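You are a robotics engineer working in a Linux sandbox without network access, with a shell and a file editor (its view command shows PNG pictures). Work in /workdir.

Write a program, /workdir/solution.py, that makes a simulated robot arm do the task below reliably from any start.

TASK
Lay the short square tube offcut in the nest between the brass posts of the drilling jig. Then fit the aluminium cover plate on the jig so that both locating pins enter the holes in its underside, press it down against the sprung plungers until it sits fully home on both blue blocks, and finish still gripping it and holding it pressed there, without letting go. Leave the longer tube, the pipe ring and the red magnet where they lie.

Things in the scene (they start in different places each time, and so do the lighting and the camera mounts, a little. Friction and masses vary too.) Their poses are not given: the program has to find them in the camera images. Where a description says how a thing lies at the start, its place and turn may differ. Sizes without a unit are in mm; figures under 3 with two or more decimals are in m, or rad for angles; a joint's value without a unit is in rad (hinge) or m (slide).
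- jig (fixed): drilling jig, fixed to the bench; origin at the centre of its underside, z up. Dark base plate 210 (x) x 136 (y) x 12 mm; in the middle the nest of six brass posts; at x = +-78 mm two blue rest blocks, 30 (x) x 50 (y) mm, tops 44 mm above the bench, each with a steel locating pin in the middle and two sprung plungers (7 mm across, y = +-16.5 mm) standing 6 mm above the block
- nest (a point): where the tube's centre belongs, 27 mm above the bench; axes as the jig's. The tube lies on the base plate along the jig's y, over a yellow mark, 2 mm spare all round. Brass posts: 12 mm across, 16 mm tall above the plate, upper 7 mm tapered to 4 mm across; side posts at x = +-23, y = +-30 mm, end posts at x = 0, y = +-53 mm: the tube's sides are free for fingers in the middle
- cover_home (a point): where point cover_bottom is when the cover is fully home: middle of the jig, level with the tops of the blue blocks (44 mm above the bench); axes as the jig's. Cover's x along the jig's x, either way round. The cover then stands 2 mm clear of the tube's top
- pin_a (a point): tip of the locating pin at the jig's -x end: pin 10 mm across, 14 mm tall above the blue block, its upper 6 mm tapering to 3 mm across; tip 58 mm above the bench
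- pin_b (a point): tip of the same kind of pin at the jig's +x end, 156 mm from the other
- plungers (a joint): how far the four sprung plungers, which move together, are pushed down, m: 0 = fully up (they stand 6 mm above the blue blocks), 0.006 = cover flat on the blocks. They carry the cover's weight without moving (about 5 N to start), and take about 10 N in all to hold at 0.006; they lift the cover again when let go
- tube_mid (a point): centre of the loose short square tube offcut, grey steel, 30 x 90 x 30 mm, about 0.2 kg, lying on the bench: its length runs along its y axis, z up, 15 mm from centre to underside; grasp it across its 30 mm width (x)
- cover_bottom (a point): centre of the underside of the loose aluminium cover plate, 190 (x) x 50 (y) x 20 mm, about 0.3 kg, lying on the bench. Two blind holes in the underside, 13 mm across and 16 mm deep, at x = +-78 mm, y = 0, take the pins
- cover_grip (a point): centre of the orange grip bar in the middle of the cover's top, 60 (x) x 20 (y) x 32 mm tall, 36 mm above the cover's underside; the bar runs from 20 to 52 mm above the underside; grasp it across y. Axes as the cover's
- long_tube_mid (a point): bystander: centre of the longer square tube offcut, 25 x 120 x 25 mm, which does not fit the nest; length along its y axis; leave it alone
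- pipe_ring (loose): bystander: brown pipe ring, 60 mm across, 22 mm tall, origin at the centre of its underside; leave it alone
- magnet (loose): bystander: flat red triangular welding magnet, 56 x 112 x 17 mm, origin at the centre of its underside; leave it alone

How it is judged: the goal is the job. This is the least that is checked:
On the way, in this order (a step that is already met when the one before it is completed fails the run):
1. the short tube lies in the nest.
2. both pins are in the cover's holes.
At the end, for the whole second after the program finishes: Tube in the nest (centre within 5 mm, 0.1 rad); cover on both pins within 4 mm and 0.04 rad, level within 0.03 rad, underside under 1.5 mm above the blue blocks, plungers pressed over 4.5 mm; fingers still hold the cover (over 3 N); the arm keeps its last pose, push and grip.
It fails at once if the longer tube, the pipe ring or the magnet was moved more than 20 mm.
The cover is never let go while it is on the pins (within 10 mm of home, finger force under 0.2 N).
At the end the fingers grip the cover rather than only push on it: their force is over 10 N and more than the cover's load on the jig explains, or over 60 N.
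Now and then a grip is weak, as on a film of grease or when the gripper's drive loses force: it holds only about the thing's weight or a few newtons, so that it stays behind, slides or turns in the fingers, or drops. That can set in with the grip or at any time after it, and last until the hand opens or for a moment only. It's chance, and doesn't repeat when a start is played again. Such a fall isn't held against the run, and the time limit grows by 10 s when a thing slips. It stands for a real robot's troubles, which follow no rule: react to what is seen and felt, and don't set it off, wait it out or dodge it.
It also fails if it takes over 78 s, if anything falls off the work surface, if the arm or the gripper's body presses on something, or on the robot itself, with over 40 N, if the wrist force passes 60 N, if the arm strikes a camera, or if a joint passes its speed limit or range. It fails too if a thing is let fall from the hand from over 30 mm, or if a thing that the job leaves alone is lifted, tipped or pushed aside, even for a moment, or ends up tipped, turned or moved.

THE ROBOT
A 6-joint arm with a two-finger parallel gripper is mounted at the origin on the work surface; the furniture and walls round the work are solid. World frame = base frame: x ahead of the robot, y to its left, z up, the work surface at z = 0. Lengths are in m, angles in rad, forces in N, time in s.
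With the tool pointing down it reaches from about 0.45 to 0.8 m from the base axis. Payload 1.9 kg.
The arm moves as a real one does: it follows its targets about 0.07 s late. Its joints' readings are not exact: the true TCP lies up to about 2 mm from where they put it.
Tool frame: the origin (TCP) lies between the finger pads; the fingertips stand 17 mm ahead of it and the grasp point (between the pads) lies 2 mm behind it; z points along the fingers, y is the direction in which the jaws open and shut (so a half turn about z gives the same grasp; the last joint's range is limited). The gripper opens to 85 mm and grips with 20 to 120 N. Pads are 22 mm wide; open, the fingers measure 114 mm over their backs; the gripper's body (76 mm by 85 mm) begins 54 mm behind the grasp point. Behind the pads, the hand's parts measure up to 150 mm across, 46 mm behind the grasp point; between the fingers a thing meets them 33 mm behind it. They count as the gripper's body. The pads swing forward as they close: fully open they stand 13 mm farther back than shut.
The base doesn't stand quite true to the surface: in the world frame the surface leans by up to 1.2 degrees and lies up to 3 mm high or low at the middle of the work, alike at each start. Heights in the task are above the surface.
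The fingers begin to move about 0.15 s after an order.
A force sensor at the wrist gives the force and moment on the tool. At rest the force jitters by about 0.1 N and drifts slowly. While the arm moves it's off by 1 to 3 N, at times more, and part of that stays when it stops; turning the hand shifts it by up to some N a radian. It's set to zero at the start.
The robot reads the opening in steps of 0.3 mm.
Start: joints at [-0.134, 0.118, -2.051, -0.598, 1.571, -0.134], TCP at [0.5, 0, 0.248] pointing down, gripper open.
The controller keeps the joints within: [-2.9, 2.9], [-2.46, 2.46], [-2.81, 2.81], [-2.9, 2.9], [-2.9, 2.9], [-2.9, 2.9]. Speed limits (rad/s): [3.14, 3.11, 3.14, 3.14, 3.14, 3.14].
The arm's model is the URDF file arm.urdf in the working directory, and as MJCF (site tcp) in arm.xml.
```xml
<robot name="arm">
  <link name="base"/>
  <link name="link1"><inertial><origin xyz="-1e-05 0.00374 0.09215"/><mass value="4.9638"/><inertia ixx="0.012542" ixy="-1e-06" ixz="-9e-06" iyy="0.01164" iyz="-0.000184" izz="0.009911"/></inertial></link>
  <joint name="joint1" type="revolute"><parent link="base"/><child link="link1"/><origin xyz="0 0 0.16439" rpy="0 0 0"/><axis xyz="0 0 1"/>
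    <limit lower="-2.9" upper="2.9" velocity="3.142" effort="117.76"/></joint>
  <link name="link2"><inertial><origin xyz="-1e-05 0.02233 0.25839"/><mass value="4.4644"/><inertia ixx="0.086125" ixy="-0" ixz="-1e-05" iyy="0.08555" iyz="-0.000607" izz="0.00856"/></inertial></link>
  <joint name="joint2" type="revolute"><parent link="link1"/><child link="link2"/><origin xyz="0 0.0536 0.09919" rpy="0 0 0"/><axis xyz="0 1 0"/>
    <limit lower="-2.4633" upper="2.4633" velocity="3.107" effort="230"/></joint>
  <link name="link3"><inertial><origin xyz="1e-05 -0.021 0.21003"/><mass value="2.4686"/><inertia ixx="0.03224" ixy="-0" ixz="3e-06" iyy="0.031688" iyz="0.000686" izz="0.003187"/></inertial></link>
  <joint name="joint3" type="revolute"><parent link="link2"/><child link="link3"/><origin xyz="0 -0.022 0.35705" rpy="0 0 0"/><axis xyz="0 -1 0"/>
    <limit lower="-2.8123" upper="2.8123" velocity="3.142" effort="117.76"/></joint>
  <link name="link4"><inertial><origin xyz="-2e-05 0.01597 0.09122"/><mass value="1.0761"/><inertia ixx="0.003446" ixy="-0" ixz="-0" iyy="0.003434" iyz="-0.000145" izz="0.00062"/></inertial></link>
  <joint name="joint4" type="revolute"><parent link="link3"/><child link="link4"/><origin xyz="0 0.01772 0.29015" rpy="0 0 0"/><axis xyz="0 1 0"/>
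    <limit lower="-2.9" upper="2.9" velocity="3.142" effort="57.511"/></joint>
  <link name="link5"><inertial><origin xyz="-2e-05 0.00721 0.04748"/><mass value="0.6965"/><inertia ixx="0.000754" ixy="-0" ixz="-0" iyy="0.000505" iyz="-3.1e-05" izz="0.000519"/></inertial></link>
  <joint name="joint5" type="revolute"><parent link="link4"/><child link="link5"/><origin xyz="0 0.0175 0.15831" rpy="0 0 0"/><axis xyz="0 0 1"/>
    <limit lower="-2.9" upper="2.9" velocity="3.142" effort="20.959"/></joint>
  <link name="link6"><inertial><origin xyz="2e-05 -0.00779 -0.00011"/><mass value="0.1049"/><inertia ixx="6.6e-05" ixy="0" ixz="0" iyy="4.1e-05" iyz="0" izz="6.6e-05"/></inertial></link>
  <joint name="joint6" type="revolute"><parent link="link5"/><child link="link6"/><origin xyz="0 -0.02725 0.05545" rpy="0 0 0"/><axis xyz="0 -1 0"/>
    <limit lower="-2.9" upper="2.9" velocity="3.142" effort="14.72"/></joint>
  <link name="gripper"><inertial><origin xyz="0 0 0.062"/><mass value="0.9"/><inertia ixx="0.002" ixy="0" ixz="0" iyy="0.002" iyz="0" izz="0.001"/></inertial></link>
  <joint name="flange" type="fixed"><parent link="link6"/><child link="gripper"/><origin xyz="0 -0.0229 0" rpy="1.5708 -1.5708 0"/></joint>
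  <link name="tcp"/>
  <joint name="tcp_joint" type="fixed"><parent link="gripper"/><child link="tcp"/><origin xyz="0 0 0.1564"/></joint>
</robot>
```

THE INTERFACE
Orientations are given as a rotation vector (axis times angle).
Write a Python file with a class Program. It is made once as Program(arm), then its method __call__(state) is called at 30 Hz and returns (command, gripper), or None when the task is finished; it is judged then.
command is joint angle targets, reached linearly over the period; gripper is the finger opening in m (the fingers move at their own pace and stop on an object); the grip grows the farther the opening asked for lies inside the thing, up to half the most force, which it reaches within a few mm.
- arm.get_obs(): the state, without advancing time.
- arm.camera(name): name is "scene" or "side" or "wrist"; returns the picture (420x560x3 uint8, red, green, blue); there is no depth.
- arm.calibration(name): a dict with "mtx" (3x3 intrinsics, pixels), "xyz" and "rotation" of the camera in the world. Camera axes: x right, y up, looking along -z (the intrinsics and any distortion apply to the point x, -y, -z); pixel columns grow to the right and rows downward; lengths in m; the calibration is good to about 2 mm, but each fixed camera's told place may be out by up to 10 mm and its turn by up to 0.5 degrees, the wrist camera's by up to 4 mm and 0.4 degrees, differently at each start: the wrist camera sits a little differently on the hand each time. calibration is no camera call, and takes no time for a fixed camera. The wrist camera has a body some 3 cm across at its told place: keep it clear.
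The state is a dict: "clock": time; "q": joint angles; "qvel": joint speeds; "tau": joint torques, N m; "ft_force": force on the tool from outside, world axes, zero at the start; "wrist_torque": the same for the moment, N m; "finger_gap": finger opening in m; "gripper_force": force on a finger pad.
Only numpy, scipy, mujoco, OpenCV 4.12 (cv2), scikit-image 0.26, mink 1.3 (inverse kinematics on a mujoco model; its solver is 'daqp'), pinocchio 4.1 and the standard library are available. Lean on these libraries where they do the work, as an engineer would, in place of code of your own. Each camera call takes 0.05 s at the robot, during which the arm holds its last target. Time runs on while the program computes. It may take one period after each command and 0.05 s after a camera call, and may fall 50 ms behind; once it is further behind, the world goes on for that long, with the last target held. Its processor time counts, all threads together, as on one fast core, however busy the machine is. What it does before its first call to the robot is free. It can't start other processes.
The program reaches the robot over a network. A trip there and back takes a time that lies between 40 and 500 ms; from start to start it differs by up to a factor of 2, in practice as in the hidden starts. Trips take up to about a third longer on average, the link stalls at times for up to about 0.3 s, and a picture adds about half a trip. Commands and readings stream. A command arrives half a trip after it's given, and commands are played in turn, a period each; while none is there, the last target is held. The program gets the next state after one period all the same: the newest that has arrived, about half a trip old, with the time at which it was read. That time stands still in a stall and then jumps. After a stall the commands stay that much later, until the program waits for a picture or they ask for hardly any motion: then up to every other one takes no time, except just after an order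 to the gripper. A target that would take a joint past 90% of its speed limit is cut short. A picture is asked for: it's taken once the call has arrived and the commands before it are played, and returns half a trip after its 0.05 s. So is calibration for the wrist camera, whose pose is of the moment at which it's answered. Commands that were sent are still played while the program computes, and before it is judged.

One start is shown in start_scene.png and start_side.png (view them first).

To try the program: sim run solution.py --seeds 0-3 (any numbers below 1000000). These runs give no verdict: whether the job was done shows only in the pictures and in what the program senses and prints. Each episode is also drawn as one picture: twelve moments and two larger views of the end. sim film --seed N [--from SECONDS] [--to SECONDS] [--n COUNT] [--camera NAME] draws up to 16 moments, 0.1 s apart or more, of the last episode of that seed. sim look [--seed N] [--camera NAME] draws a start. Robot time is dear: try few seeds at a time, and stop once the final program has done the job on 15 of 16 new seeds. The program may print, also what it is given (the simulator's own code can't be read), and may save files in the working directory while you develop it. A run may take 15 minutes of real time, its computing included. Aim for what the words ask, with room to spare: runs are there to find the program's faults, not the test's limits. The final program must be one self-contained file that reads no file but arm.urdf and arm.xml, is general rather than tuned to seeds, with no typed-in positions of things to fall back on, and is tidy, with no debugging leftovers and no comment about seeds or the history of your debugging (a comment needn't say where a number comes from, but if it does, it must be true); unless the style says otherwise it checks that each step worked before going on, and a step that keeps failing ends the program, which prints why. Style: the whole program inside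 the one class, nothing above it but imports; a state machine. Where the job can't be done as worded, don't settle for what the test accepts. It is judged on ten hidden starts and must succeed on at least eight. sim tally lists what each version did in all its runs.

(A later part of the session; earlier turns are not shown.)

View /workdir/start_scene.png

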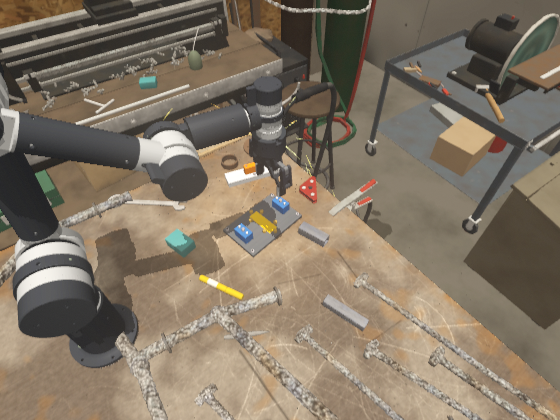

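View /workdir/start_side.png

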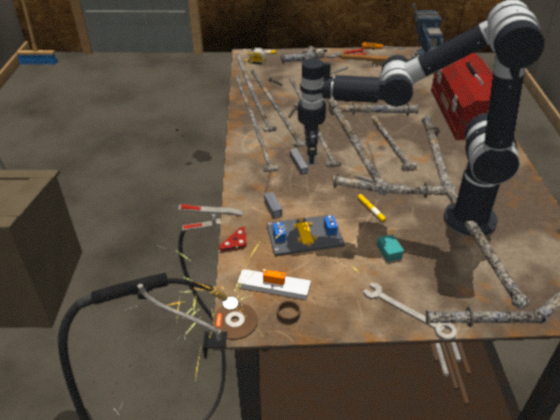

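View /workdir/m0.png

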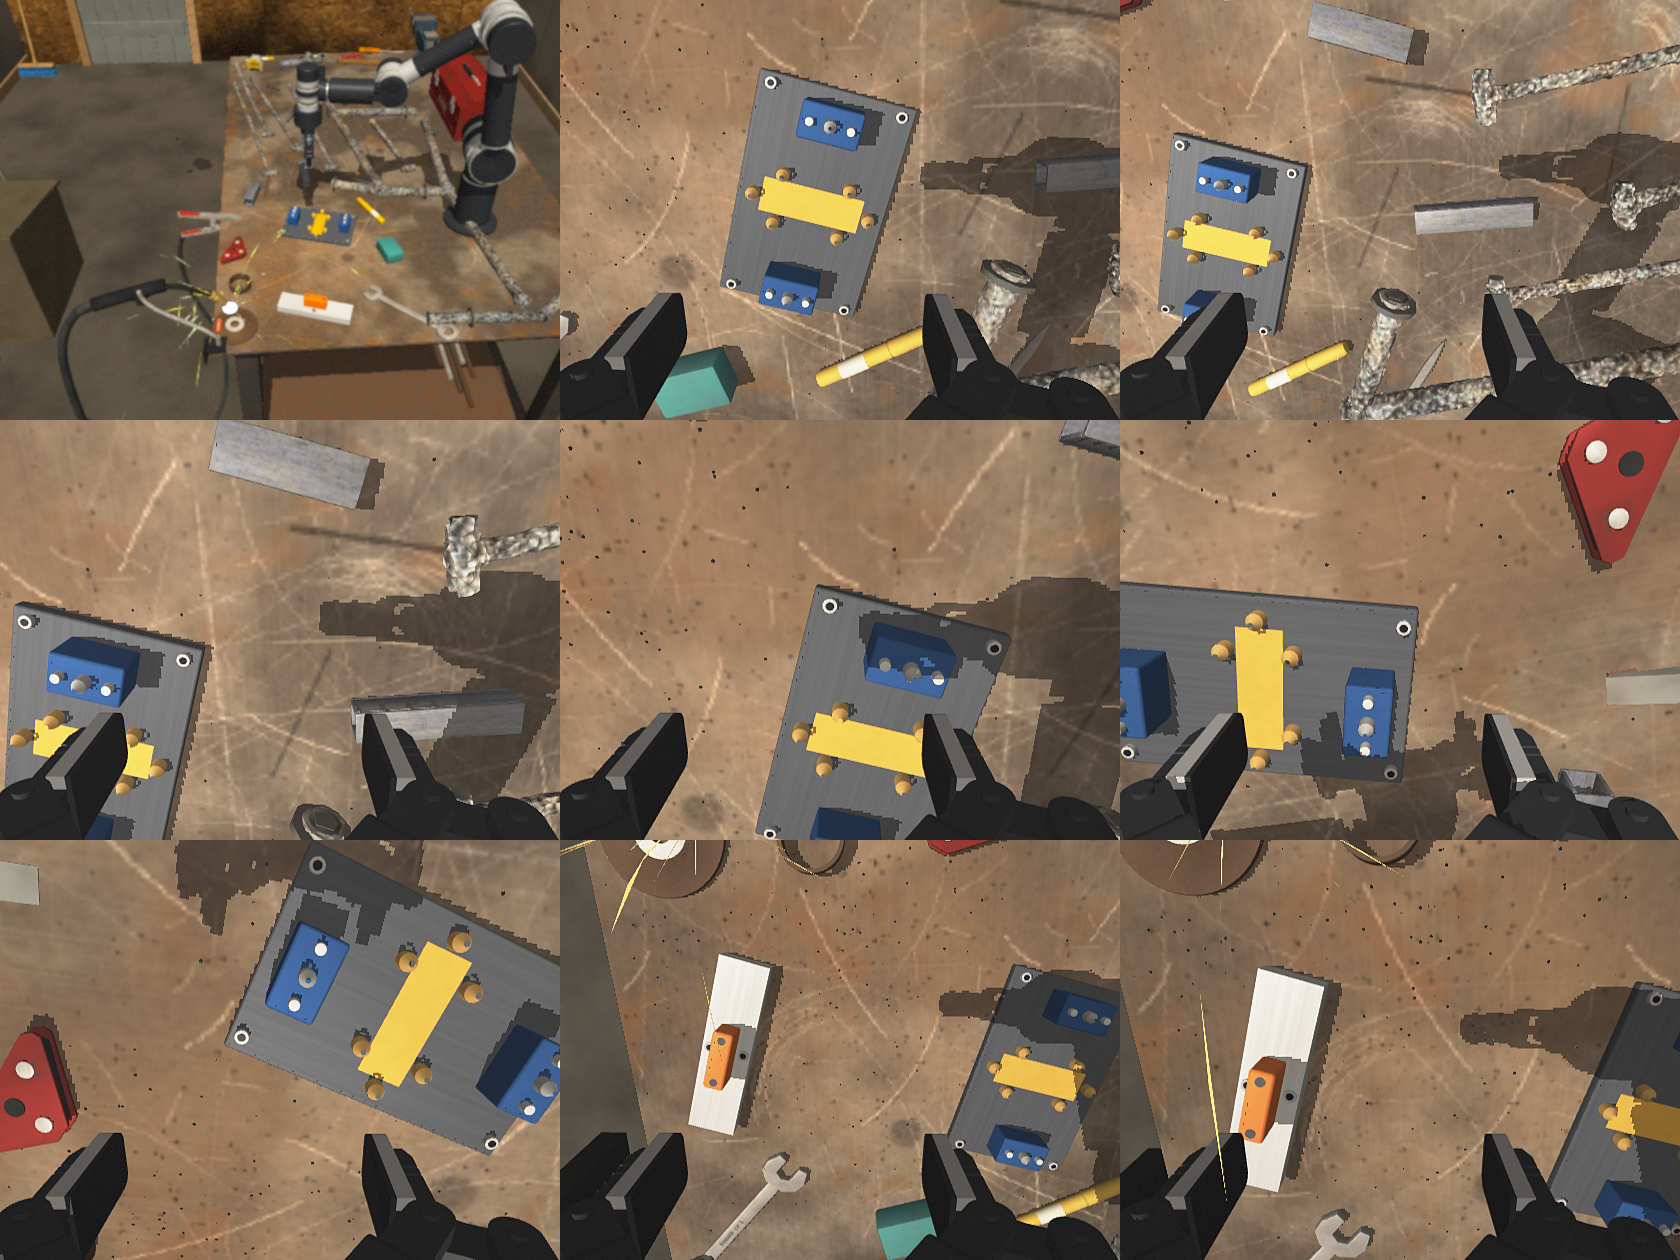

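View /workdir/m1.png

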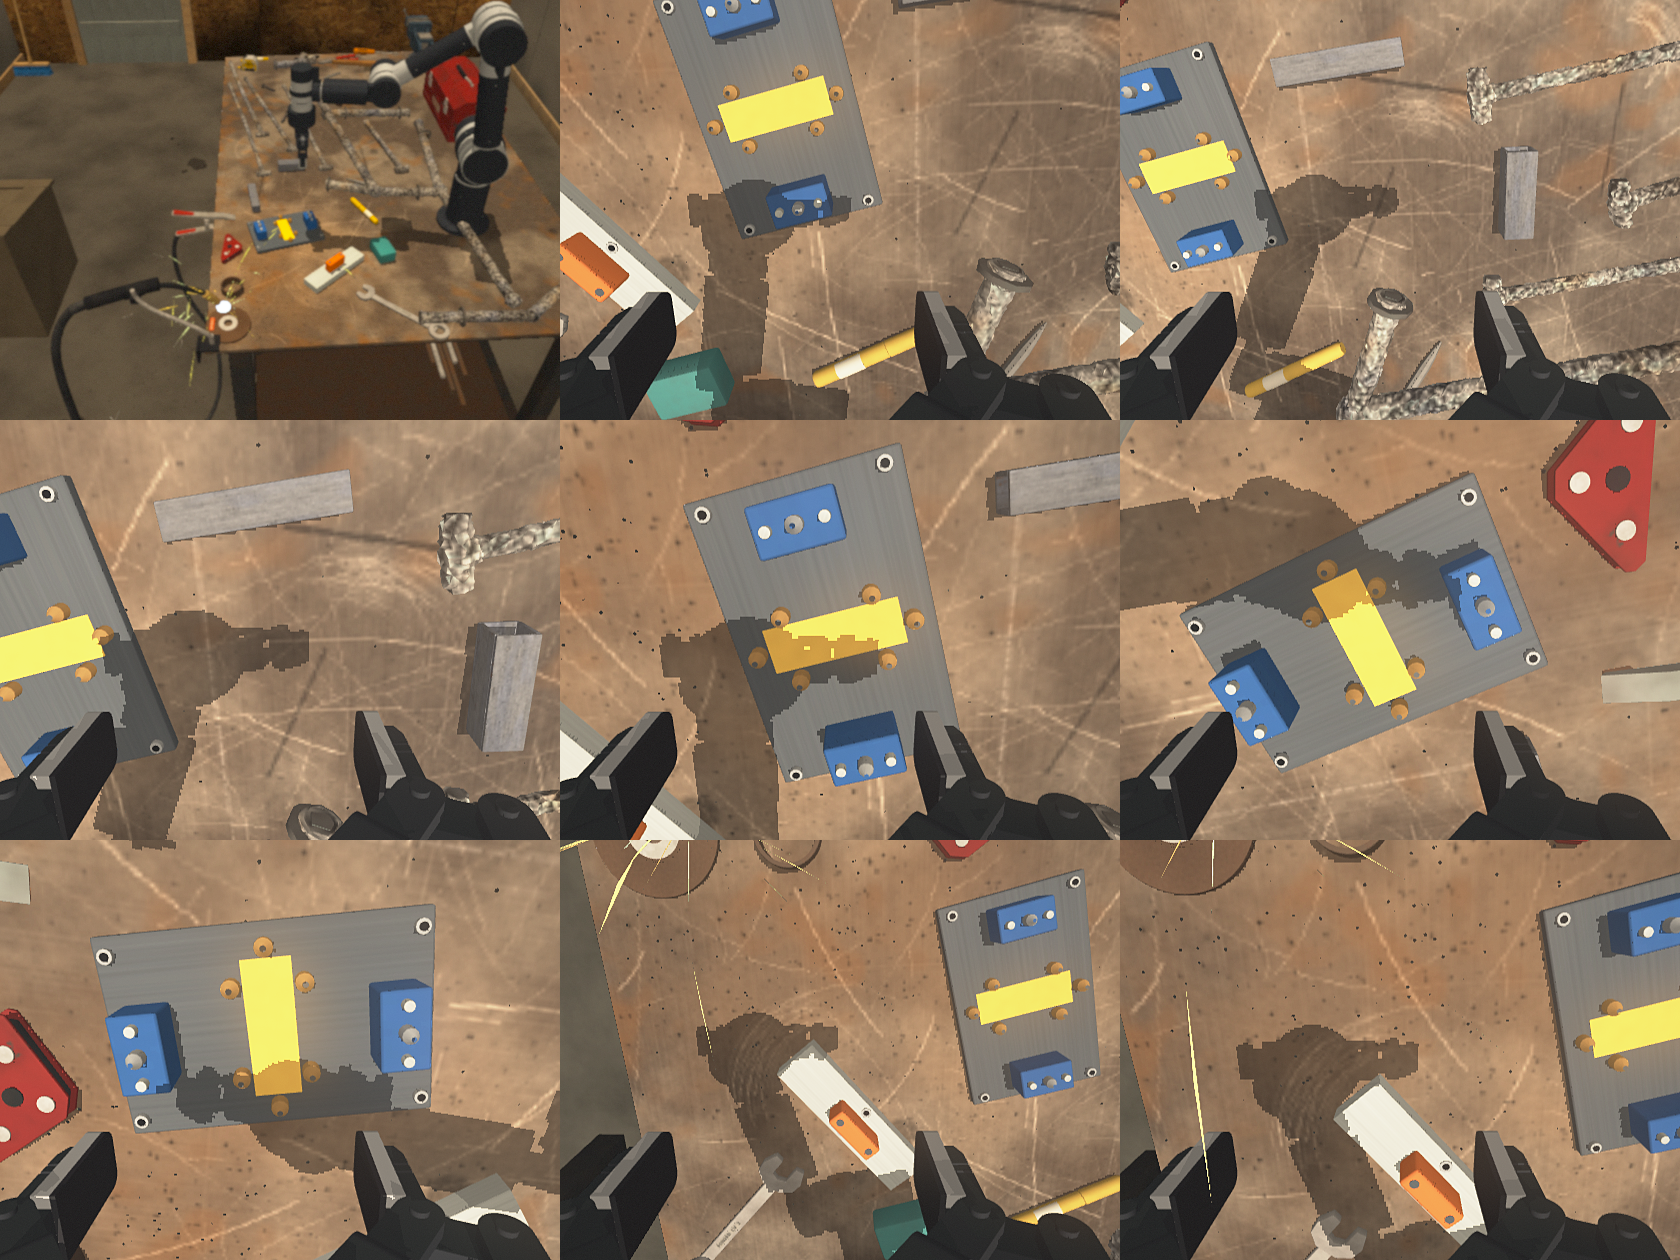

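```bash
cd /workdir; python -c "
import cv2,numpy as np,pickle,glob,mujoco
from scipy.spatial.transform import Rotation as R
np.set_printoptions(precision=4,suppress=True,linewidth=150)
m=mujoco.MjModel.from_xml_path('arm.xml');d=mujoco.MjData(m)
O=[]
for j,f in enumerate(sorted(glob.glob('d/p1*'))):
  D=pickle.load(open(f,'rb'))
  print(D[2][2]['mtx'])
  for n,im,k,o in D[2:]:
    d.qpos[:]=o['q'];mujoco.mj_kinematics(m,d);p=d.site_xpos[0];M=d.site_xmat[0].reshape(3,3)
    print(o['clock'],p,M.T@(k['xyz']-p),R.from_matrix(M.T@R.from_rotvec(k['rotation']).as_matrix()).as_rotvec(),abs(o['qvel']).max().round(3))
  for i in (3,4,8):
    L=np.log(D[i][1].astype(float)+4); w=L[...,0]-L[...,2]
    O.append(np.clip(100+w*200,0,255).astype('uint8'))
cv2.imwrite('m.png',np.vstack([np.hstack(O[:3]),np.hstack(O[3:])]))
cv2.imwrite('m1.png',np.hstack([cv2.resize(D[5][1][50:250,120:360,::-1],None,fx=4,fy=4,interpolation=0),cv2.resize(D[4][1][170:370,400:560,::-1],None,fx=4,fy=4,interpolation=0)]))
"
```

View /workdir/m.png

View /workdir/m1.png

```text
[[416.0008   0.     281.5522]
 [  0.     416.0008 208.0829]
 [  0.       0.       1.    ]]
0.9667 [0.4998 0.     0.2478] [ 0.08    0.0137 -0.1254] [2.0524 2.0502 0.3272] 0.003
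2.6333 [ 0.5602 -0.1605  0.3006] [ 0.08    0.0138 -0.1255] [2.0524 2.0502 0.3271] 0.007
4.2167 [ 0.5794 -0.1199  0.1692] [ 0.08    0.0137 -0.1254] [2.0524 2.0502 0.3272] 0.003
5.85 [0.56   0.0503 0.1501] [ 0.08    0.0137 -0.1254] [2.0524 2.0501 0.3272] 0.005
7.8083 [0.56 0.05 0.15] [ 0.08    0.0137 -0.1254] [2.0524 2.0502 0.3272] 0.004
10.9167 [0.56 0.05 0.15] [ 0.08    0.0137 -0.1254] [2.0524 2.0502 0.3272] 0.003
12.9 [0.55   0.2399 0.2997] [ 0.08    0.0137 -0.1254] [2.0524 2.0502 0.3272] 0.003
14.4833 [0.55   0.2501 0.2004] [ 0.08    0.0137 -0.1254] [2.0524 2.0502 0.3272] 0.004
[[416.0008   0.     281.5522]
 [  0.     416.0008 208.0829]
 [  0.       0.       1.    ]]
0.9167 [0.4998 0.     0.2478] [ 0.08    0.0137 -0.1254] [2.0524 2.0502 0.3272] 0.002
2.575 [ 0.5602 -0.1604  0.3006] [ 0.08    0.0138 -0.1255] [2.0524 2.0502 0.327 ] 0.007
4.1083 [ 0.5794 -0.1199  0.1692] [ 0.08    0.0137 -0.1254] [2.0524 2.0502 0.3272] 0.004
5.6833 [0.56   0.0505 0.1501] [ 0.08    0.0137 -0.1254] [2.0524 2.0501 0.3272] 0.006
7.6 [0.56 0.05 0.15] [ 0.08    0.0137 -0.1254] [2.0524 2.0502 0.3272] 0.003
10.6917 [0.56 0.05 0.15] [ 0.08    0.0137 -0.1254] [2.0524 2.0502 0.3272] 0.002
12.6417 [0.55   0.2399 0.2996] [ 0.08    0.0138 -0.1254] [2.0524 2.0502 0.3272] 0.006
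14.2 [0.5501 0.2501 0.2007] [ 0.08    0.0137 -0.1254] [2.0524 2.0502 0.3272] 0.003
```

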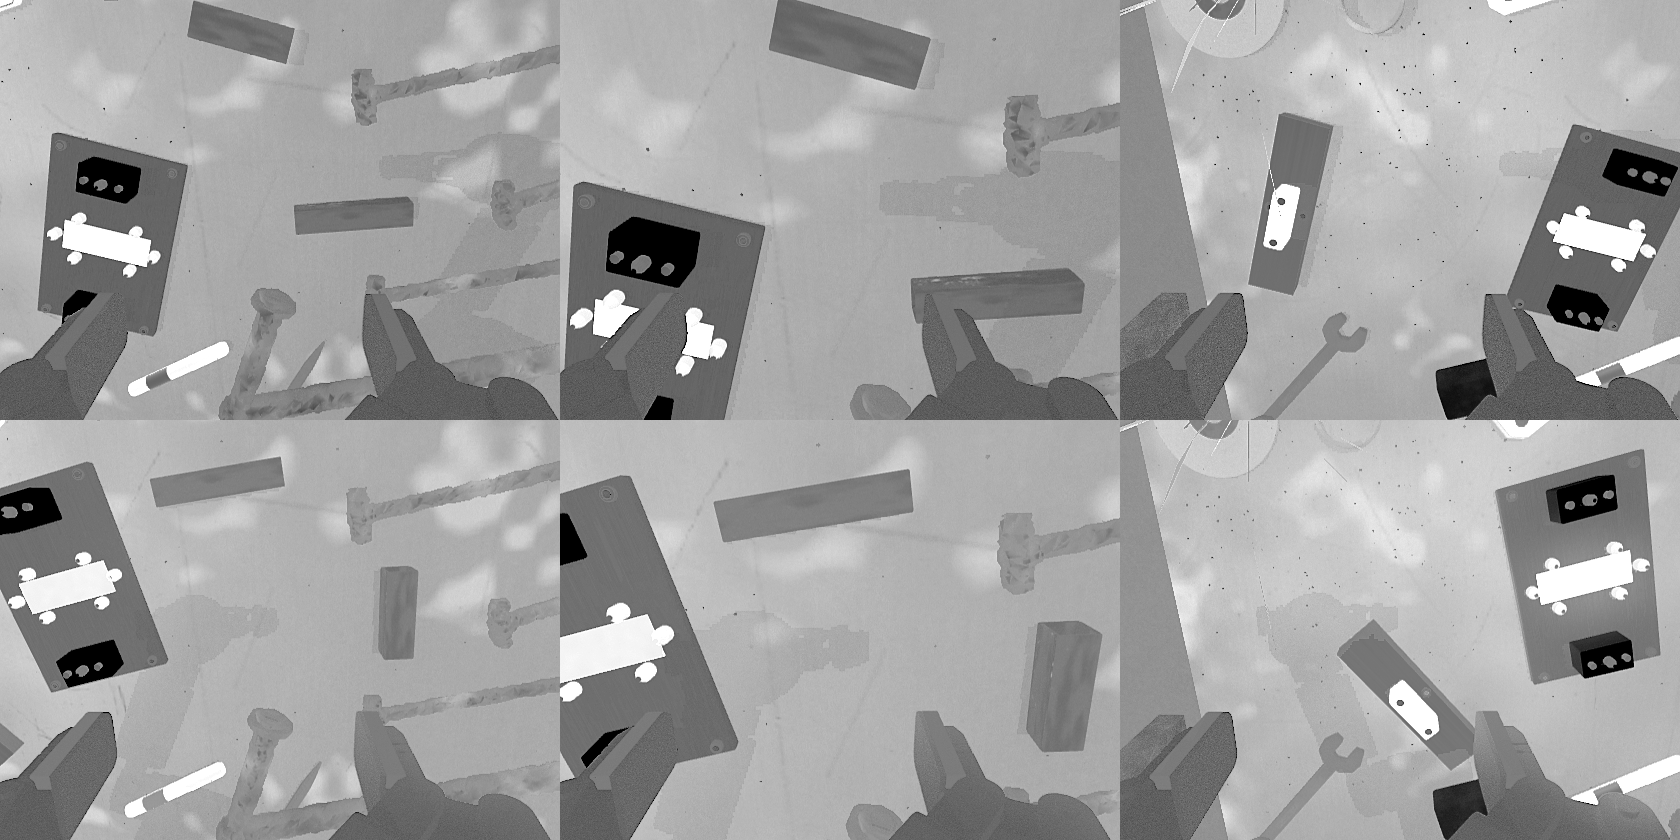

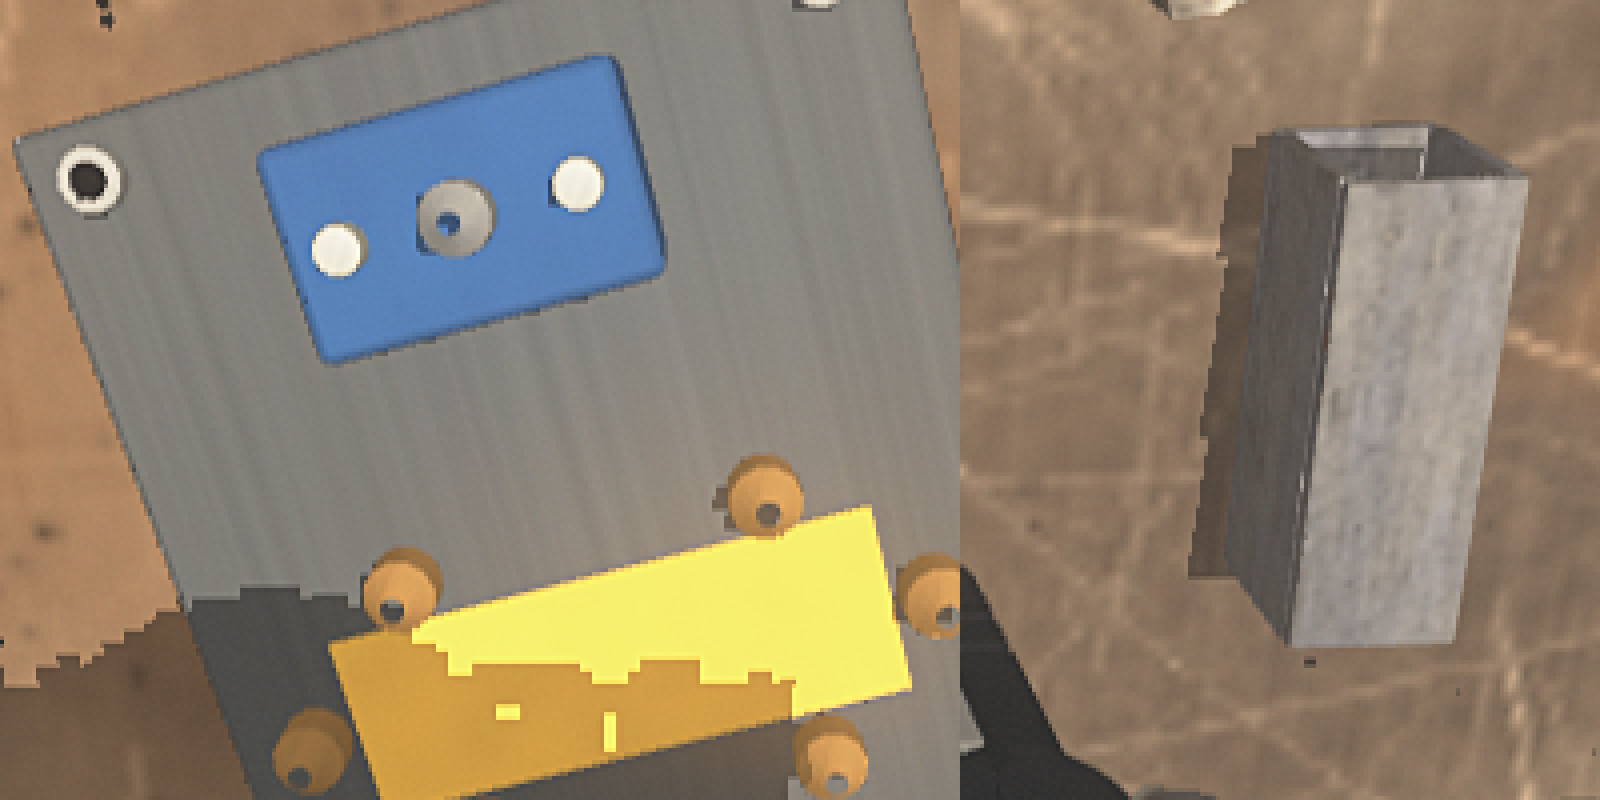

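```bash
cd /workdir; cat > vis.py <<'E'
import cv2, numpy as np
from scipy.optimize import least_squares
from scipy.spatial.transform import Rotation
from types import SimpleNamespace
class V:
    SHAPES = {
        "jig": [((0, 0, .006), (.210, .136, .012), "grey"),
                ((-.078, 0, .028), (.030, .050, .032), "blue"),
                ((.078, 0, .028), (.030, .050, .032), "blue")],
        "tube": [((0, 0, .015), (.090, .030, .030), "grey")],
        "cover": [((0, 0, .010), (.190, .050, .020), "grey"),
                  ((0, 0, .036), (.060, .020, .032), "orange")],
    }
    CORNERS = np.array([(x, y, z) for x in (-.5, .5) for y in (-.5, .5) for z in (-.5, .5)])
    @staticmethod
    def frame(xyz=(0, 0, 0), rotvec=(0, 0, 0)):
        pose = np.eye(4)
        pose[:3, :3] = cv2.Rodrigues(np.array(rotvec, float))[0]
        pose[:3, 3] = xyz
        return pose
    def project(self, to_camera, points):
        p = (points @ to_camera[:3, :3].T + to_camera[:3, 3]) @ self.mtx.T
        return p[..., :2] / p[..., 2:]
    @staticmethod
    def sample(image, pixels):
        return cv2.remap(image, pixels.astype(np.float32), None, cv2.INTER_LINEAR)
    def make_view(self, picture, tool, gap):
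        rgb = picture.astype(np.float32) + 4
        warmth = np.log(rgb[..., 0] / rgb[..., 2])
        clear = np.zeros(warmth.shape, np.uint8)
        clear[4:-4, 4:-4] = 1
        for side in (-1, 1):
            for centre, size in (((0, side * (gap / 2 + .007), -.008), (.028, .022, .044)),
                                 ((0, side * (gap / 2 + .018), -.045), (.044, .050, .040))):
                hull = self.project(np.linalg.inv(self.mount), centre + self.CORNERS * size)
                cv2.fillConvexPoly(clear, cv2.convexHull(hull.astype(np.int32)), 0)
        return SimpleNamespace(rgb=rgb, warmth=warmth, clear=clear.astype(np.float32), tool=tool)
    def silhouette(self, name, to_camera):
        eye = np.linalg.inv(to_camera)[:3, 3]
        rows = []
        for centre, size, colour in self.SHAPES[name]:
            centre, half = np.array(centre), np.array(size) / 2
            middle = self.project(to_camera, centre)
            for along, i, j in ((0, 1, 2), (1, 2, 0), (2, 0, 1)):
                for si, sj in ((1, 1), (1, -1), (-1, 1), (-1, -1)):
                    if (si * (eye - centre)[i] > half[i]) == (sj * (eye - centre)[j] > half[j]):
                        continue
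                    points = np.zeros((max(2, int(size[along] / .004)), 3))
                    points[:, along] = np.linspace(-1, 1, len(points)) * (half[along] - .004)
                    points[:, i], points[:, j] = si * half[i], sj * half[j]
                    points += centre
                    a, b = self.project(to_camera, points[[0, -1]])
                    normal = np.array([b[1] - a[1], a[0] - b[0]])
                    normal *= np.sign(normal @ (a - middle)) / (np.linalg.norm(normal) + 1e-9)
                    extra = np.tile([*normal, -1 if colour == "orange" else 1], (len(points), 1))
                    rows.append(np.hstack([points, extra]))
        rows = np.vstack(rows)
        return rows[:, :3], rows[:, 3:5], rows[:, 5]
    def match_edges(self, name, pose, view, reach):
        to_camera = np.linalg.inv(view.tool @ self.mount) @ pose
        points, normals, polarity = self.silhouette(name, to_camera)
        pixels = self.project(to_camera, points)
        offsets = np.arange(-reach - 1, reach + 1.1, .5)
        rays = pixels[:, None] + offsets[:, None] * normals[:, None]
        visible = self.sample(view.clear, rays).min(axis=1) > .9
        profile = self.sample(view.warmth, rays) * polarity[:, None]
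        steps = profile[:, 4:] - profile[:, :-4]
        best = np.argmax(steps * (1 - .4 * (offsets[2:-2] / reach) ** 2), axis=1)
        found = visible & (steps[np.arange(len(best)), best] > .08)
        pixels = pixels + offsets[best + 2, None] * normals
        across = np.linspace(-2, 2, 9)
        rgb = self.sample(view.rgb, pixels[:, None] + (polarity[:, None] * across)[..., None] * normals[:, None])
        tint = rgb[..., 0] * rgb[:, :1, 2] - rgb[..., 2] * rgb[:, :1, 0]
        cover = np.clip(tint / np.maximum(tint[:, -1:], 1), 0, 1)
        pixels += (polarity * (2.25 - cover.sum(axis=1) / 2))[:, None] * normals
        return points[found], normals[found], pixels[found], visible
    def fit(self, name, guess, views, spread, mount_spread=None, reaches=(10, 6, 3, 2)):
        scale = np.r_[spread, [] if mount_spread is None else mount_spread]
        mount = self.mount
        def poses(x):
            d = x * scale
            return guess @ self.frame(d[:3], d[3:6]), mount if mount_spread is None else mount @ self.frame(d[6:9], d[9:])
        def errors(x):
            pose, m = poses(x)
            return np.concatenate([((self.project(np.linalg.inv(v.tool @ m) @ pose, p) - px) * n).sum(axis=1)
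                                   for v, (p, n, px, _) in zip(views, edges)])
        def cost(x):
            e = errors(x) / soft
            return np.r_[.5 * np.sign(e) * np.sqrt(np.log1p(e * e)), x]
        x = np.zeros(len(scale))
        for reach in reaches:
            pose, self.mount = poses(x)
            edges = [self.match_edges(name, pose, v, reach) for v in views]
            soft = reach / 4
            x = least_squares(cost, x, method="lm", ftol=1e-3, max_nfev=12 * len(x)).x
        pose, self.mount = poses(x)
        visible = np.concatenate([e[3] for e in edges])
        self.dbg=(errors(x),edges,x*scale)
        return pose, np.sum(abs(errors(x)) < 1) / max(visible.sum(), .7 * len(visible))
    def candidates(self, name, view):
        cell, n = .003, 240
        camera = view.tool @ self.mount
        centre = (camera[:3, 3] - camera[:3, 2] * camera[2, 3] / camera[2, 2])[:2]
        ticks = (np.arange(n) - n // 2) * cell
        grid = np.dstack([*np.meshgrid(centre[0] + ticks, centre[1] + ticks), np.zeros((n, n))])
        tint = view.warmth - np.percentile(view.warmth[view.clear > 0], 65)
        colours = {"grey": -tint / .25, "blue": (-tint - .6) / .2, "orange": (tint - .4) / .2}
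        yaws = np.linspace(0, np.pi, 24, endpoint=False)
        score = np.zeros((len(yaws), n, n), np.float32)
        u, v = np.meshgrid(*[np.arange(-46, 47) * cell] * 2)
        for (x, _, z), size, colour in self.SHAPES[name]:
            pixels = self.project(np.linalg.inv(camera) @ self.bench, grid + (0, 0, z))
            plan = self.sample(np.clip(colours[colour], 0, 1).astype(np.float32) * view.clear, pixels)
            for k, yaw in enumerate(yaws):
                out = np.maximum(abs(u * np.cos(yaw) + v * np.sin(yaw) - x) - size[0] / 2,
                                 abs(v * np.cos(yaw) - u * np.sin(yaw)) - size[1] / 2)
                inside, ring = out < 0, (out > 0) & (out < .012)
                score[k] += cv2.filter2D(plan, -1, inside / inside.sum() - ring / ring.sum())
        best = score.max(axis=0) / len(self.SHAPES[name])
        for _ in range(5):
            _, peak, _, (col, row) = cv2.minMaxLoc(best)
            if peak < .3:
                return
            self.peak=peak
            yield self.bench @ self.frame(grid[row, col], (0, 0, yaws[score[:, row, col].argmax()]))
            cv2.circle(best, (col, row), 12, 0, -1)
E
cat > t1.py <<'E'
from vis import *
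import pickle,glob,mujoco,time
cv2.setNumThreads(1)
np.set_printoptions(precision=2,suppress=True,linewidth=150)
m=mujoco.MjModel.from_xml_path('arm.xml');d=mujoco.MjData(m)
def fk(q):
    d.qpos[:]=q;mujoco.mj_kinematics(m,d);T=np.eye(4);T[:3,3]=d.site_xpos[0];T[:3,:3]=d.site_xmat[0].reshape(3,3);return T
def sh(T): return np.r_[T[:3,3]*1e3,np.degrees(Rotation.from_matrix(T[:3,:3]).as_euler('ZYX'))]
for f in sorted(glob.glob('d/p1*')):
    D=pickle.load(open(f,'rb'))[2:]; s=V(); k=D[0][2]; s.mtx=k['mtx']; s.bench=np.eye(4)
    F=np.diag([1,-1,-1,1.]); s.mount=m0=np.linalg.inv(fk(D[0][3]['q']))@s.frame(k['xyz'],k['rotation'])@F
    W=[s.make_view(im,fk(o['q']),.085) for n,im,k,o in D]
    S=[.02,.02,.004,.015,.015,.3]; P={}
    for i in (1,6):
      for name in s.SHAPES:
        t=time.time()
        for c in s.candidates(name,W[i]):
            p,sup=s.fit(name,c,[W[i]],S); print(i,name,round(s.peak,2),sh(p),round(sup,2),round(time.time()-t,2))
            if sup>.6: P[name]=p
    for sel in ([3,4,5],[0,3,4,5],[0,4,5],list(range(8))):
        s.mount=m0; t=time.time()
        p,sup=s.fit('jig',s.frame(P['jig'][:3,3]*[1,1,0],(0,0,np.radians(sh(P['jig'])[3]))),[W[i] for i in sel],S,[.0025]*3+[.004]*3,reaches=(16,10,6,3,2,2))
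        print(sel,sh(p),round(sup,2),'mount',sh(np.linalg.inv(m0)@s.mount),'rms',np.median(abs(s.dbg[0])).round(2),np.median(s.dbg[0]).round(2),round(time.time()-t,2))
    for i in range(8):
        q,sup=s.fit('jig',p,[W[i]],S); print(i,sh(q),round(sup,2),np.median(abs(s.dbg[0])).round(2))
    O=[]
    for i in (1,3,4):
        im=cv2.resize((W[i].rgb[...,::-1]-4).astype('uint8'),None,fx=1.2,fy=1.2); im[cv2.resize(W[i].clear,None,fx=1.2,fy=1.2)<.5,1]=120
        for px in s.match_edges('jig',p,W[i],3)[2]: cv2.circle(im,tuple((px*1.2).round().astype(int)),1,(0,0,255),-1)
        O.append(im)
    cv2.imwrite('m.png',np.hstack(O))
E
python t1.py
```

View /workdir/m.png

```text
1 jig 0.35 [464.04  16.33  -4.69 165.69   0.07   0.58] 0.97 0.25
1 jig 0.3 [475.24  32.96  -0.1  150.29   0.    -0.16] 0.14 0.28
1 tube 0.89 [ 673.93 -138.11    2.39   75.49    0.03   -0.2 ] 1.0 0.09
1 tube 0.69 [394.8  -21.28  -0.06 -14.44  -0.05  -0.04] 0.52 0.1
1 tube 0.68 [ 497.53 -233.37   -1.44  100.27    0.17    0.19] 0.29 0.11
1 tube 0.62 [534.15  40.78   0.99 165.91  -0.05   0.07] 0.47 0.12
1 tube 0.61 [ 496.6  -262.05   -0.06   94.58    0.11    0.13] 0.44 0.13
6 jig 0.38 [463.26  16.57   2.09 165.23   0.22  -0.98] 0.73 0.24
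6 jig 0.3 [266.41 247.25  -0.04  93.81   0.14   0.04] 0.08 0.26
6 tube 0.66 [266.42 165.88   0.05  13.47  -0.    -0.01] 0.27 0.09
6 tube 0.65 [640.29 478.76   0.21   2.43  -0.01  -0.  ] 0.46 0.1
6 tube 0.58 [428.13  65.33   0.17  29.11  -0.02   0.  ] 0.22 0.12
6 tube 0.55 [534.62  51.39   0.58 165.21  -0.02   0.03] 0.5 0.13
6 tube 0.51 [499.41 -43.6    0.71  16.41   0.05  -0.03] 0.24 0.14
6 cover 0.62 [494.34 345.31  -1.93 164.42   0.15  -0.21] 0.87 0.17
6 cover 0.36 [483.42  53.33  -2.15 165.13  -0.31  -0.22] 0.38 0.19
6 cover 0.32 [472.06 351.31  -0.81 164.48   0.06  -0.27] 0.6 0.2
[3, 4, 5] [466.65  15.35  -1.02 165.47   0.28   0.06] 0.78 mount [ 1.49 -2.67 -1.27 -0.16 -0.43  0.1 ] rms 0.32 0.16 0.06
[0, 3, 4, 5] [467.01  15.01  -0.43 165.65   0.51   0.37] 0.84 mount [-0.3  -4.75 -1.61 -0.2  -0.02 -0.38] rms 0.31 0.13 0.08
[0, 4, 5] [467.16  14.86  -0.45 165.8    0.48   0.34] 0.88 mount [-0.46 -4.36 -1.54 -0.32  0.03 -0.31] rms 0.21 0.08 0.06
[0, 1, 2, 3, 4, 5, 6, 7] [467.25  14.83  -0.34 165.9    0.73   0.04] 0.7 mount [-0.84 -3.69 -1.17 -0.41  0.1  -0.15] rms 0.46 0.29 0.13
0 [467.62  14.69  -0.68 165.92   0.56   0.63] 0.86 0.11
1 [465.46  16.09  -4.22 166.07   0.05   0.56] 0.97 0.11
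2 [466.94  15.65  -1.21 165.9    0.91   0.54] 0.67 0.1
3 [466.24  14.21  -0.21 165.74  -0.38   0.72] 0.81 0.19
4 [467.36  15.66   1.31 165.82   0.46  -1.03] 0.89 0.17
5 [467.16  14.76  -0.96 165.91   0.48   0.29] 0.86 0.17
6 [467.6   16.36   2.28 165.69   0.18  -0.94] 0.74 0.13
7 [466.33  14.32  -0.33 166.04   0.73   0.04] 0.21 0.09
1 jig 0.65 [548.81  43.98  -0.52  15.22  -0.34  -1.33] 0.9 0.24
1 jig 0.31 [561.49   6.18  -0.56  45.38   0.05  -0.11] 0.08 0.26
1 tube 0.76 [ 654.09 -129.54    0.19   99.15   -0.24   -0.01] 0.58 0.09
1 tube 0.72 [ 649.57 -101.09   -0.1    99.19   -0.01    0.05] 0.49 0.1
1 tube 0.63 [490.03  66.75   1.24  15.44  -0.02   0.03] 0.41 0.11
1 tube 0.61 [617.62   8.45  -0.5   15.26  -0.07   0.1 ] 0.42 0.12
1 tube 0.59 [ 523.7  -291.79    1.23    2.63    0.06   -0.55] 1.0 0.13
6 jig 0.57 [549.02  43.59   0.11  15.14  -0.11  -0.34] 0.88 0.24
6 tube 0.63 [638.39 484.87   0.22   2.78  -0.02  -0.01] 0.46 0.09
6 tube 0.63 [281.95 157.64  -0.49  -7.28  -0.01   0.03] 0.1 0.1
6 tube 0.62 [486.17  81.31  -1.77  14.98   0.05  -0.21] 0.43 0.11
6 tube 0.61 [381.86 169.75   0.21  10.51   0.04   0.01] 0.17 0.12
6 tube 0.6 [593.02 110.96   1.53  14.8    0.18  -0.12] 0.54 0.13
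6 cover 0.51 [413.38 213.49  -0.76  41.03   0.06   0.59] 0.81 0.16
[3, 4, 5] [551.02  38.65  -0.12  15.16  -0.48  -0.6 ] 0.78 mount [ 1.24 -1.32 -0.48  0.11  0.36  0.08] rms 0.44 0.12 0.07
[0, 3, 4, 5] [551.12  38.62   0.08  15.33  -0.47  -0.65] 0.81 mount [ 1.11 -2.04 -0.59 -0.05  0.41 -0.06] rms 0.39 0.13 0.07
[0, 4, 5] [551.26  38.77   0.26  15.49  -0.41  -0.75] 0.82 mount [ 1.93 -1.71 -0.43 -0.24  0.31  0.  ] rms 0.16 0.08 0.06
[0, 1, 2, 3, 4, 5, 6, 7] [550.98  38.67  -0.26  15.3   -0.51  -0.87] 0.75 mount [ 1.08 -1.34 -0.22  0.01  0.39  0.08] rms 0.49 0.28 0.14
0 [551.89  38.58   0.63  15.18  -0.62  -1.14] 0.9 0.22
1 [550.4   39.83  -2.15  15.28  -0.44  -1.76] 0.91 0.14
2 [551.95  40.43   1.3   15.2   -0.79  -0.73] 0.41 0.09
3 [550.91  38.19  -0.44  15.25  -0.16  -1.07] 0.85 0.16
4 [550.83  38.93   0.07  15.3   -0.56  -0.83] 0.86 0.14
5 [551.54  38.85  -0.03  15.25  -0.49  -0.82] 0.72 0.22
6 [551.33  39.57   1.    15.27  -0.12  -0.82] 0.88 0.2
7 [549.99  39.15   2.76  14.97   0.47  -0.59] 0.6 0.2
```

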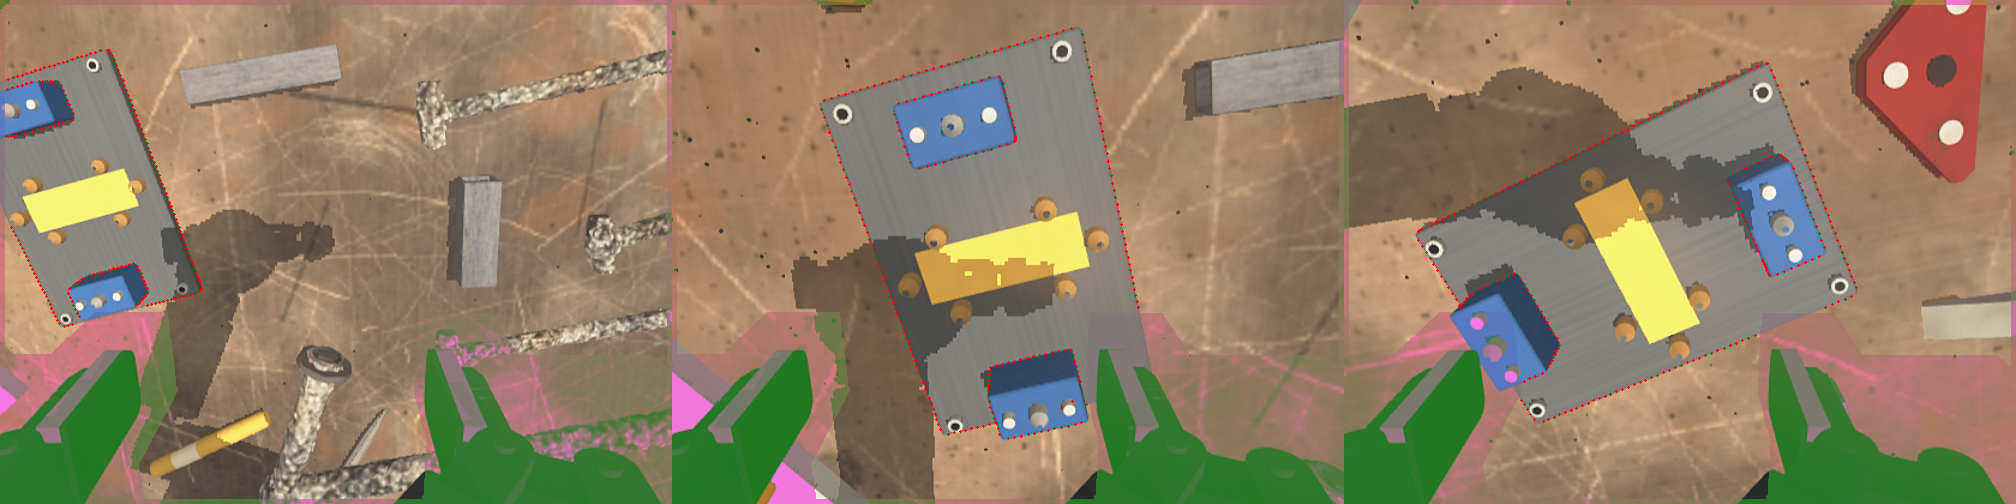

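```bash
cd /workdir; cat > t2.py <<'E'
exec(open('t1.py').read().split("for f in sorted")[0])
for f,g in zip(sorted(glob.glob('d/p1*')),[(.467,.015,165.8),(.551,.0387,15.3)]):
    D=pickle.load(open(f,'rb'))[2:]; s=V(); k=D[0][2]; s.mtx=K=k['mtx']; s.bench=np.eye(4)
    F=np.diag([1,-1,-1,1.]); s.mount=m0=np.linalg.inv(fk(D[0][3]['q']))@s.frame(k['xyz'],k['rotation'])@F
    W=[s.make_view(im,fk(o['q']),.085) for n,im,k,o in D]
    E=[]
    for i in (0,1,3,4,5,6):
        q,sup=s.fit('jig',s.frame((g[0],g[1],0),(0,0,np.radians(g[2]))),[W[i]],[.02,.02,.01,.03,.03,.3],reaches=(16,10,6,3,2,2)); E.append((np.linalg.inv(W[i].tool@m0)@q,s.dbg[1][0]))
    def res(x,use):
        r=[]; a=x[:8]*use
        for j,(T,(p,n,px,_)) in enumerate(E):
            T=T@s.frame(x[8+6*j:11+6*j]*.001,x[11+6*j:14+6*j]*.01); c=p@T[:3,:3].T+T[:3,3]; u=c[:,:2]/c[:,2:]
            u=u*(1+a[0]*.01*(u**2).sum(1,keepdims=True))*K[0,0]*(1+.01*a[1])+K[:2,2]+a[2:4]
            blue=p[:,2]>.0121
            r.append(((u-px)*n).sum(1)+a[4]*blue+a[5]*~blue)
        return np.r_[np.concatenate(r),x[:8]*.01]
    for use in ([0]*8,[1]+[0]*7,[0,0,0,0,1,1,0,0],[1,0,0,0,1,1,0,0],[1]*6+[0,0]):
        o=least_squares(res,np.zeros(8+6*len(E)),args=(np.array(use),),loss='cauchy',f_scale=.3); print(use,o.x[:6],np.median(abs(o.fun)).round(3))
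E
python t2.py
```

```text
[0, 0, 0, 0, 0, 0, 0, 0] [0. 0. 0. 0. 0. 0.] 0.128
[1, 0, 0, 0, 0, 0, 0, 0] [ 0.01  0.   -0.   -0.   -0.   -0.  ] 0.128
[0, 0, 0, 0, 1, 1, 0, 0] [ 0.    0.    0.    0.   -0.48 -0.44] 0.119
[1, 0, 0, 0, 1, 1, 0, 0] [-0.97  0.   -0.    0.   -0.51 -0.5 ] 0.123
[1, 1, 1, 1, 1, 1, 0, 0] [-0.47  4.08  2.49 -0.54 -0.53 -0.81] 0.109
[0, 0, 0, 0, 0, 0, 0, 0] [0. 0. 0. 0. 0. 0.] 0.16
[1, 0, 0, 0, 0, 0, 0, 0] [ 0.21 -0.    0.    0.   -0.   -0.  ] 0.156
[0, 0, 0, 0, 1, 1, 0, 0] [ 0.    0.    0.    0.   -0.82 -0.63] 0.129
[1, 0, 0, 0, 1, 1, 0, 0] [-0.96  0.    0.    0.   -0.83 -0.63] 0.127
[1, 1, 1, 1, 1, 1, 0, 0] [-0.88  0.46 -1.58 -0.65 -0.83 -0.66] 0.127
```

```bash
cd /workdir; cat > t2.py <<'E'
exec(open('t1.py').read().split("for f in sorted")[0])
for f,g in zip(sorted(glob.glob('d/p1*')),[(.467,.015,165.8),(.551,.0387,15.3)]):
    D=pickle.load(open(f,'rb'))[2:]; s=V(); k=D[0][2]; s.mtx=K=k['mtx']; s.bench=np.eye(4)
    F=np.diag([1,-1,-1,1.]); s.mount=m0=np.linalg.inv(fk(D[0][3]['q']))@s.frame(k['xyz'],k['rotation'])@F
    W=[s.make_view(im,fk(o['q']),.085) for n,im,k,o in D]
    E=[];ids=(0,1,3,4,5,6)
    for i in ids:
        q,sup=s.fit('jig',s.frame((g[0],g[1],0),(0,0,np.radians(g[2]))),[W[i]],[.02,.02,.01,.03,.03,.3],reaches=(16,10,6,3,2,2)); E.append((np.linalg.inv(W[i].tool@m0)@q,s.dbg[1][0]))
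    def res(x,use):
        r=[]; a=x[:8]*use
        for j,(T,(p,n,px,_)) in enumerate(E):
            T=T@s.frame(x[8+6*j:11+6*j]*.001,x[11+6*j:14+6*j]*.01); c=p@T[:3,:3].T+T[:3,3]; u=c[:,:2]/c[:,2:]
            n3=np.c_[n,-(n*u).sum(1)]; n3/=np.linalg.norm(n3,axis=1,keepdims=True); n3=n3@T[:3,:3]
            b=(abs(n3).sum(1)-1)*.001*K[0,0]/c[:,2]
            u=u*K[0,0]+K[:2,2]
            blue=(abs(p[:,1])<.026)&(abs(p[:,0])<.1)
            r.append(((u-px)*n).sum(1)+a[4]*blue+a[5]*~blue-b*(a[0]*blue+a[1]*~blue))
        return np.r_[np.concatenate(r),x[:8]*.01]
    for use in ([0]*8,[1,1]+[0]*6,[1,1,0,0,1,1,0,0]):
        o=least_squares(res,np.zeros(8+6*len(E)),args=(np.array(use),),loss='cauchy',f_scale=.3); print(use,o.x[:6],np.median(abs(o.fun)).round(3))
        if use[0] and not use[4]:
          for j,i in enumerate(ids): print('   ',i,sh(W[i].tool@m0@E[j][0]@s.frame(o.x[8+6*j:11+6*j]*.001,o.x[11+6*j:14+6*j]*.01)))
E
python t2.py
```

```text
[0, 0, 0, 0, 0, 0, 0, 0] [0. 0. 0. 0. 0. 0.] 0.128
[1, 1, 0, 0, 0, 0, 0, 0] [ 2.51  2.49 -0.    0.    0.   -0.  ] 0.087
    0 [465.18  14.44   1.29 165.49   0.85   0.66]
    1 [465.56  14.74  -0.64 165.44   0.78   0.65]
    3 [464.01  14.34   0.14 165.35   0.75   0.68]
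    4 [467.13  13.14   0.51 165.54   0.97   0.42]
    5 [466.11  18.38   0.83 165.48   0.68   0.58]
    6 [463.46  16.55   2.12 165.53   0.78   0.48]
[1, 1, 0, 0, 1, 1, 0, 0] [ 2.35  2.89 -0.    0.   -0.04  0.15] 0.086
[0, 0, 0, 0, 0, 0, 0, 0] [0. 0. 0. 0. 0. 0.] 0.16
[1, 1, 0, 0, 0, 0, 0, 0] [ 2.42  2.52 -0.    0.   -0.    0.  ] 0.083
    0 [549.83  42.22   2.79  15.14  -0.49  -0.67]
    1 [549.17  42.62   1.94  15.16  -0.32  -0.62]
    3 [549.24  41.32   1.8   15.09  -0.29  -0.66]
    4 [547.55  37.89   2.42  15.21  -0.2   -0.88]
    5 [554.27  41.02   2.2   15.15  -0.73  -0.65]
    6 [549.21  44.47   2.95  15.29  -0.41  -0.59]
[1, 1, 0, 0, 1, 1, 0, 0] [ 2.21  2.46  0.    0.   -0.09 -0.01] 0.08
```

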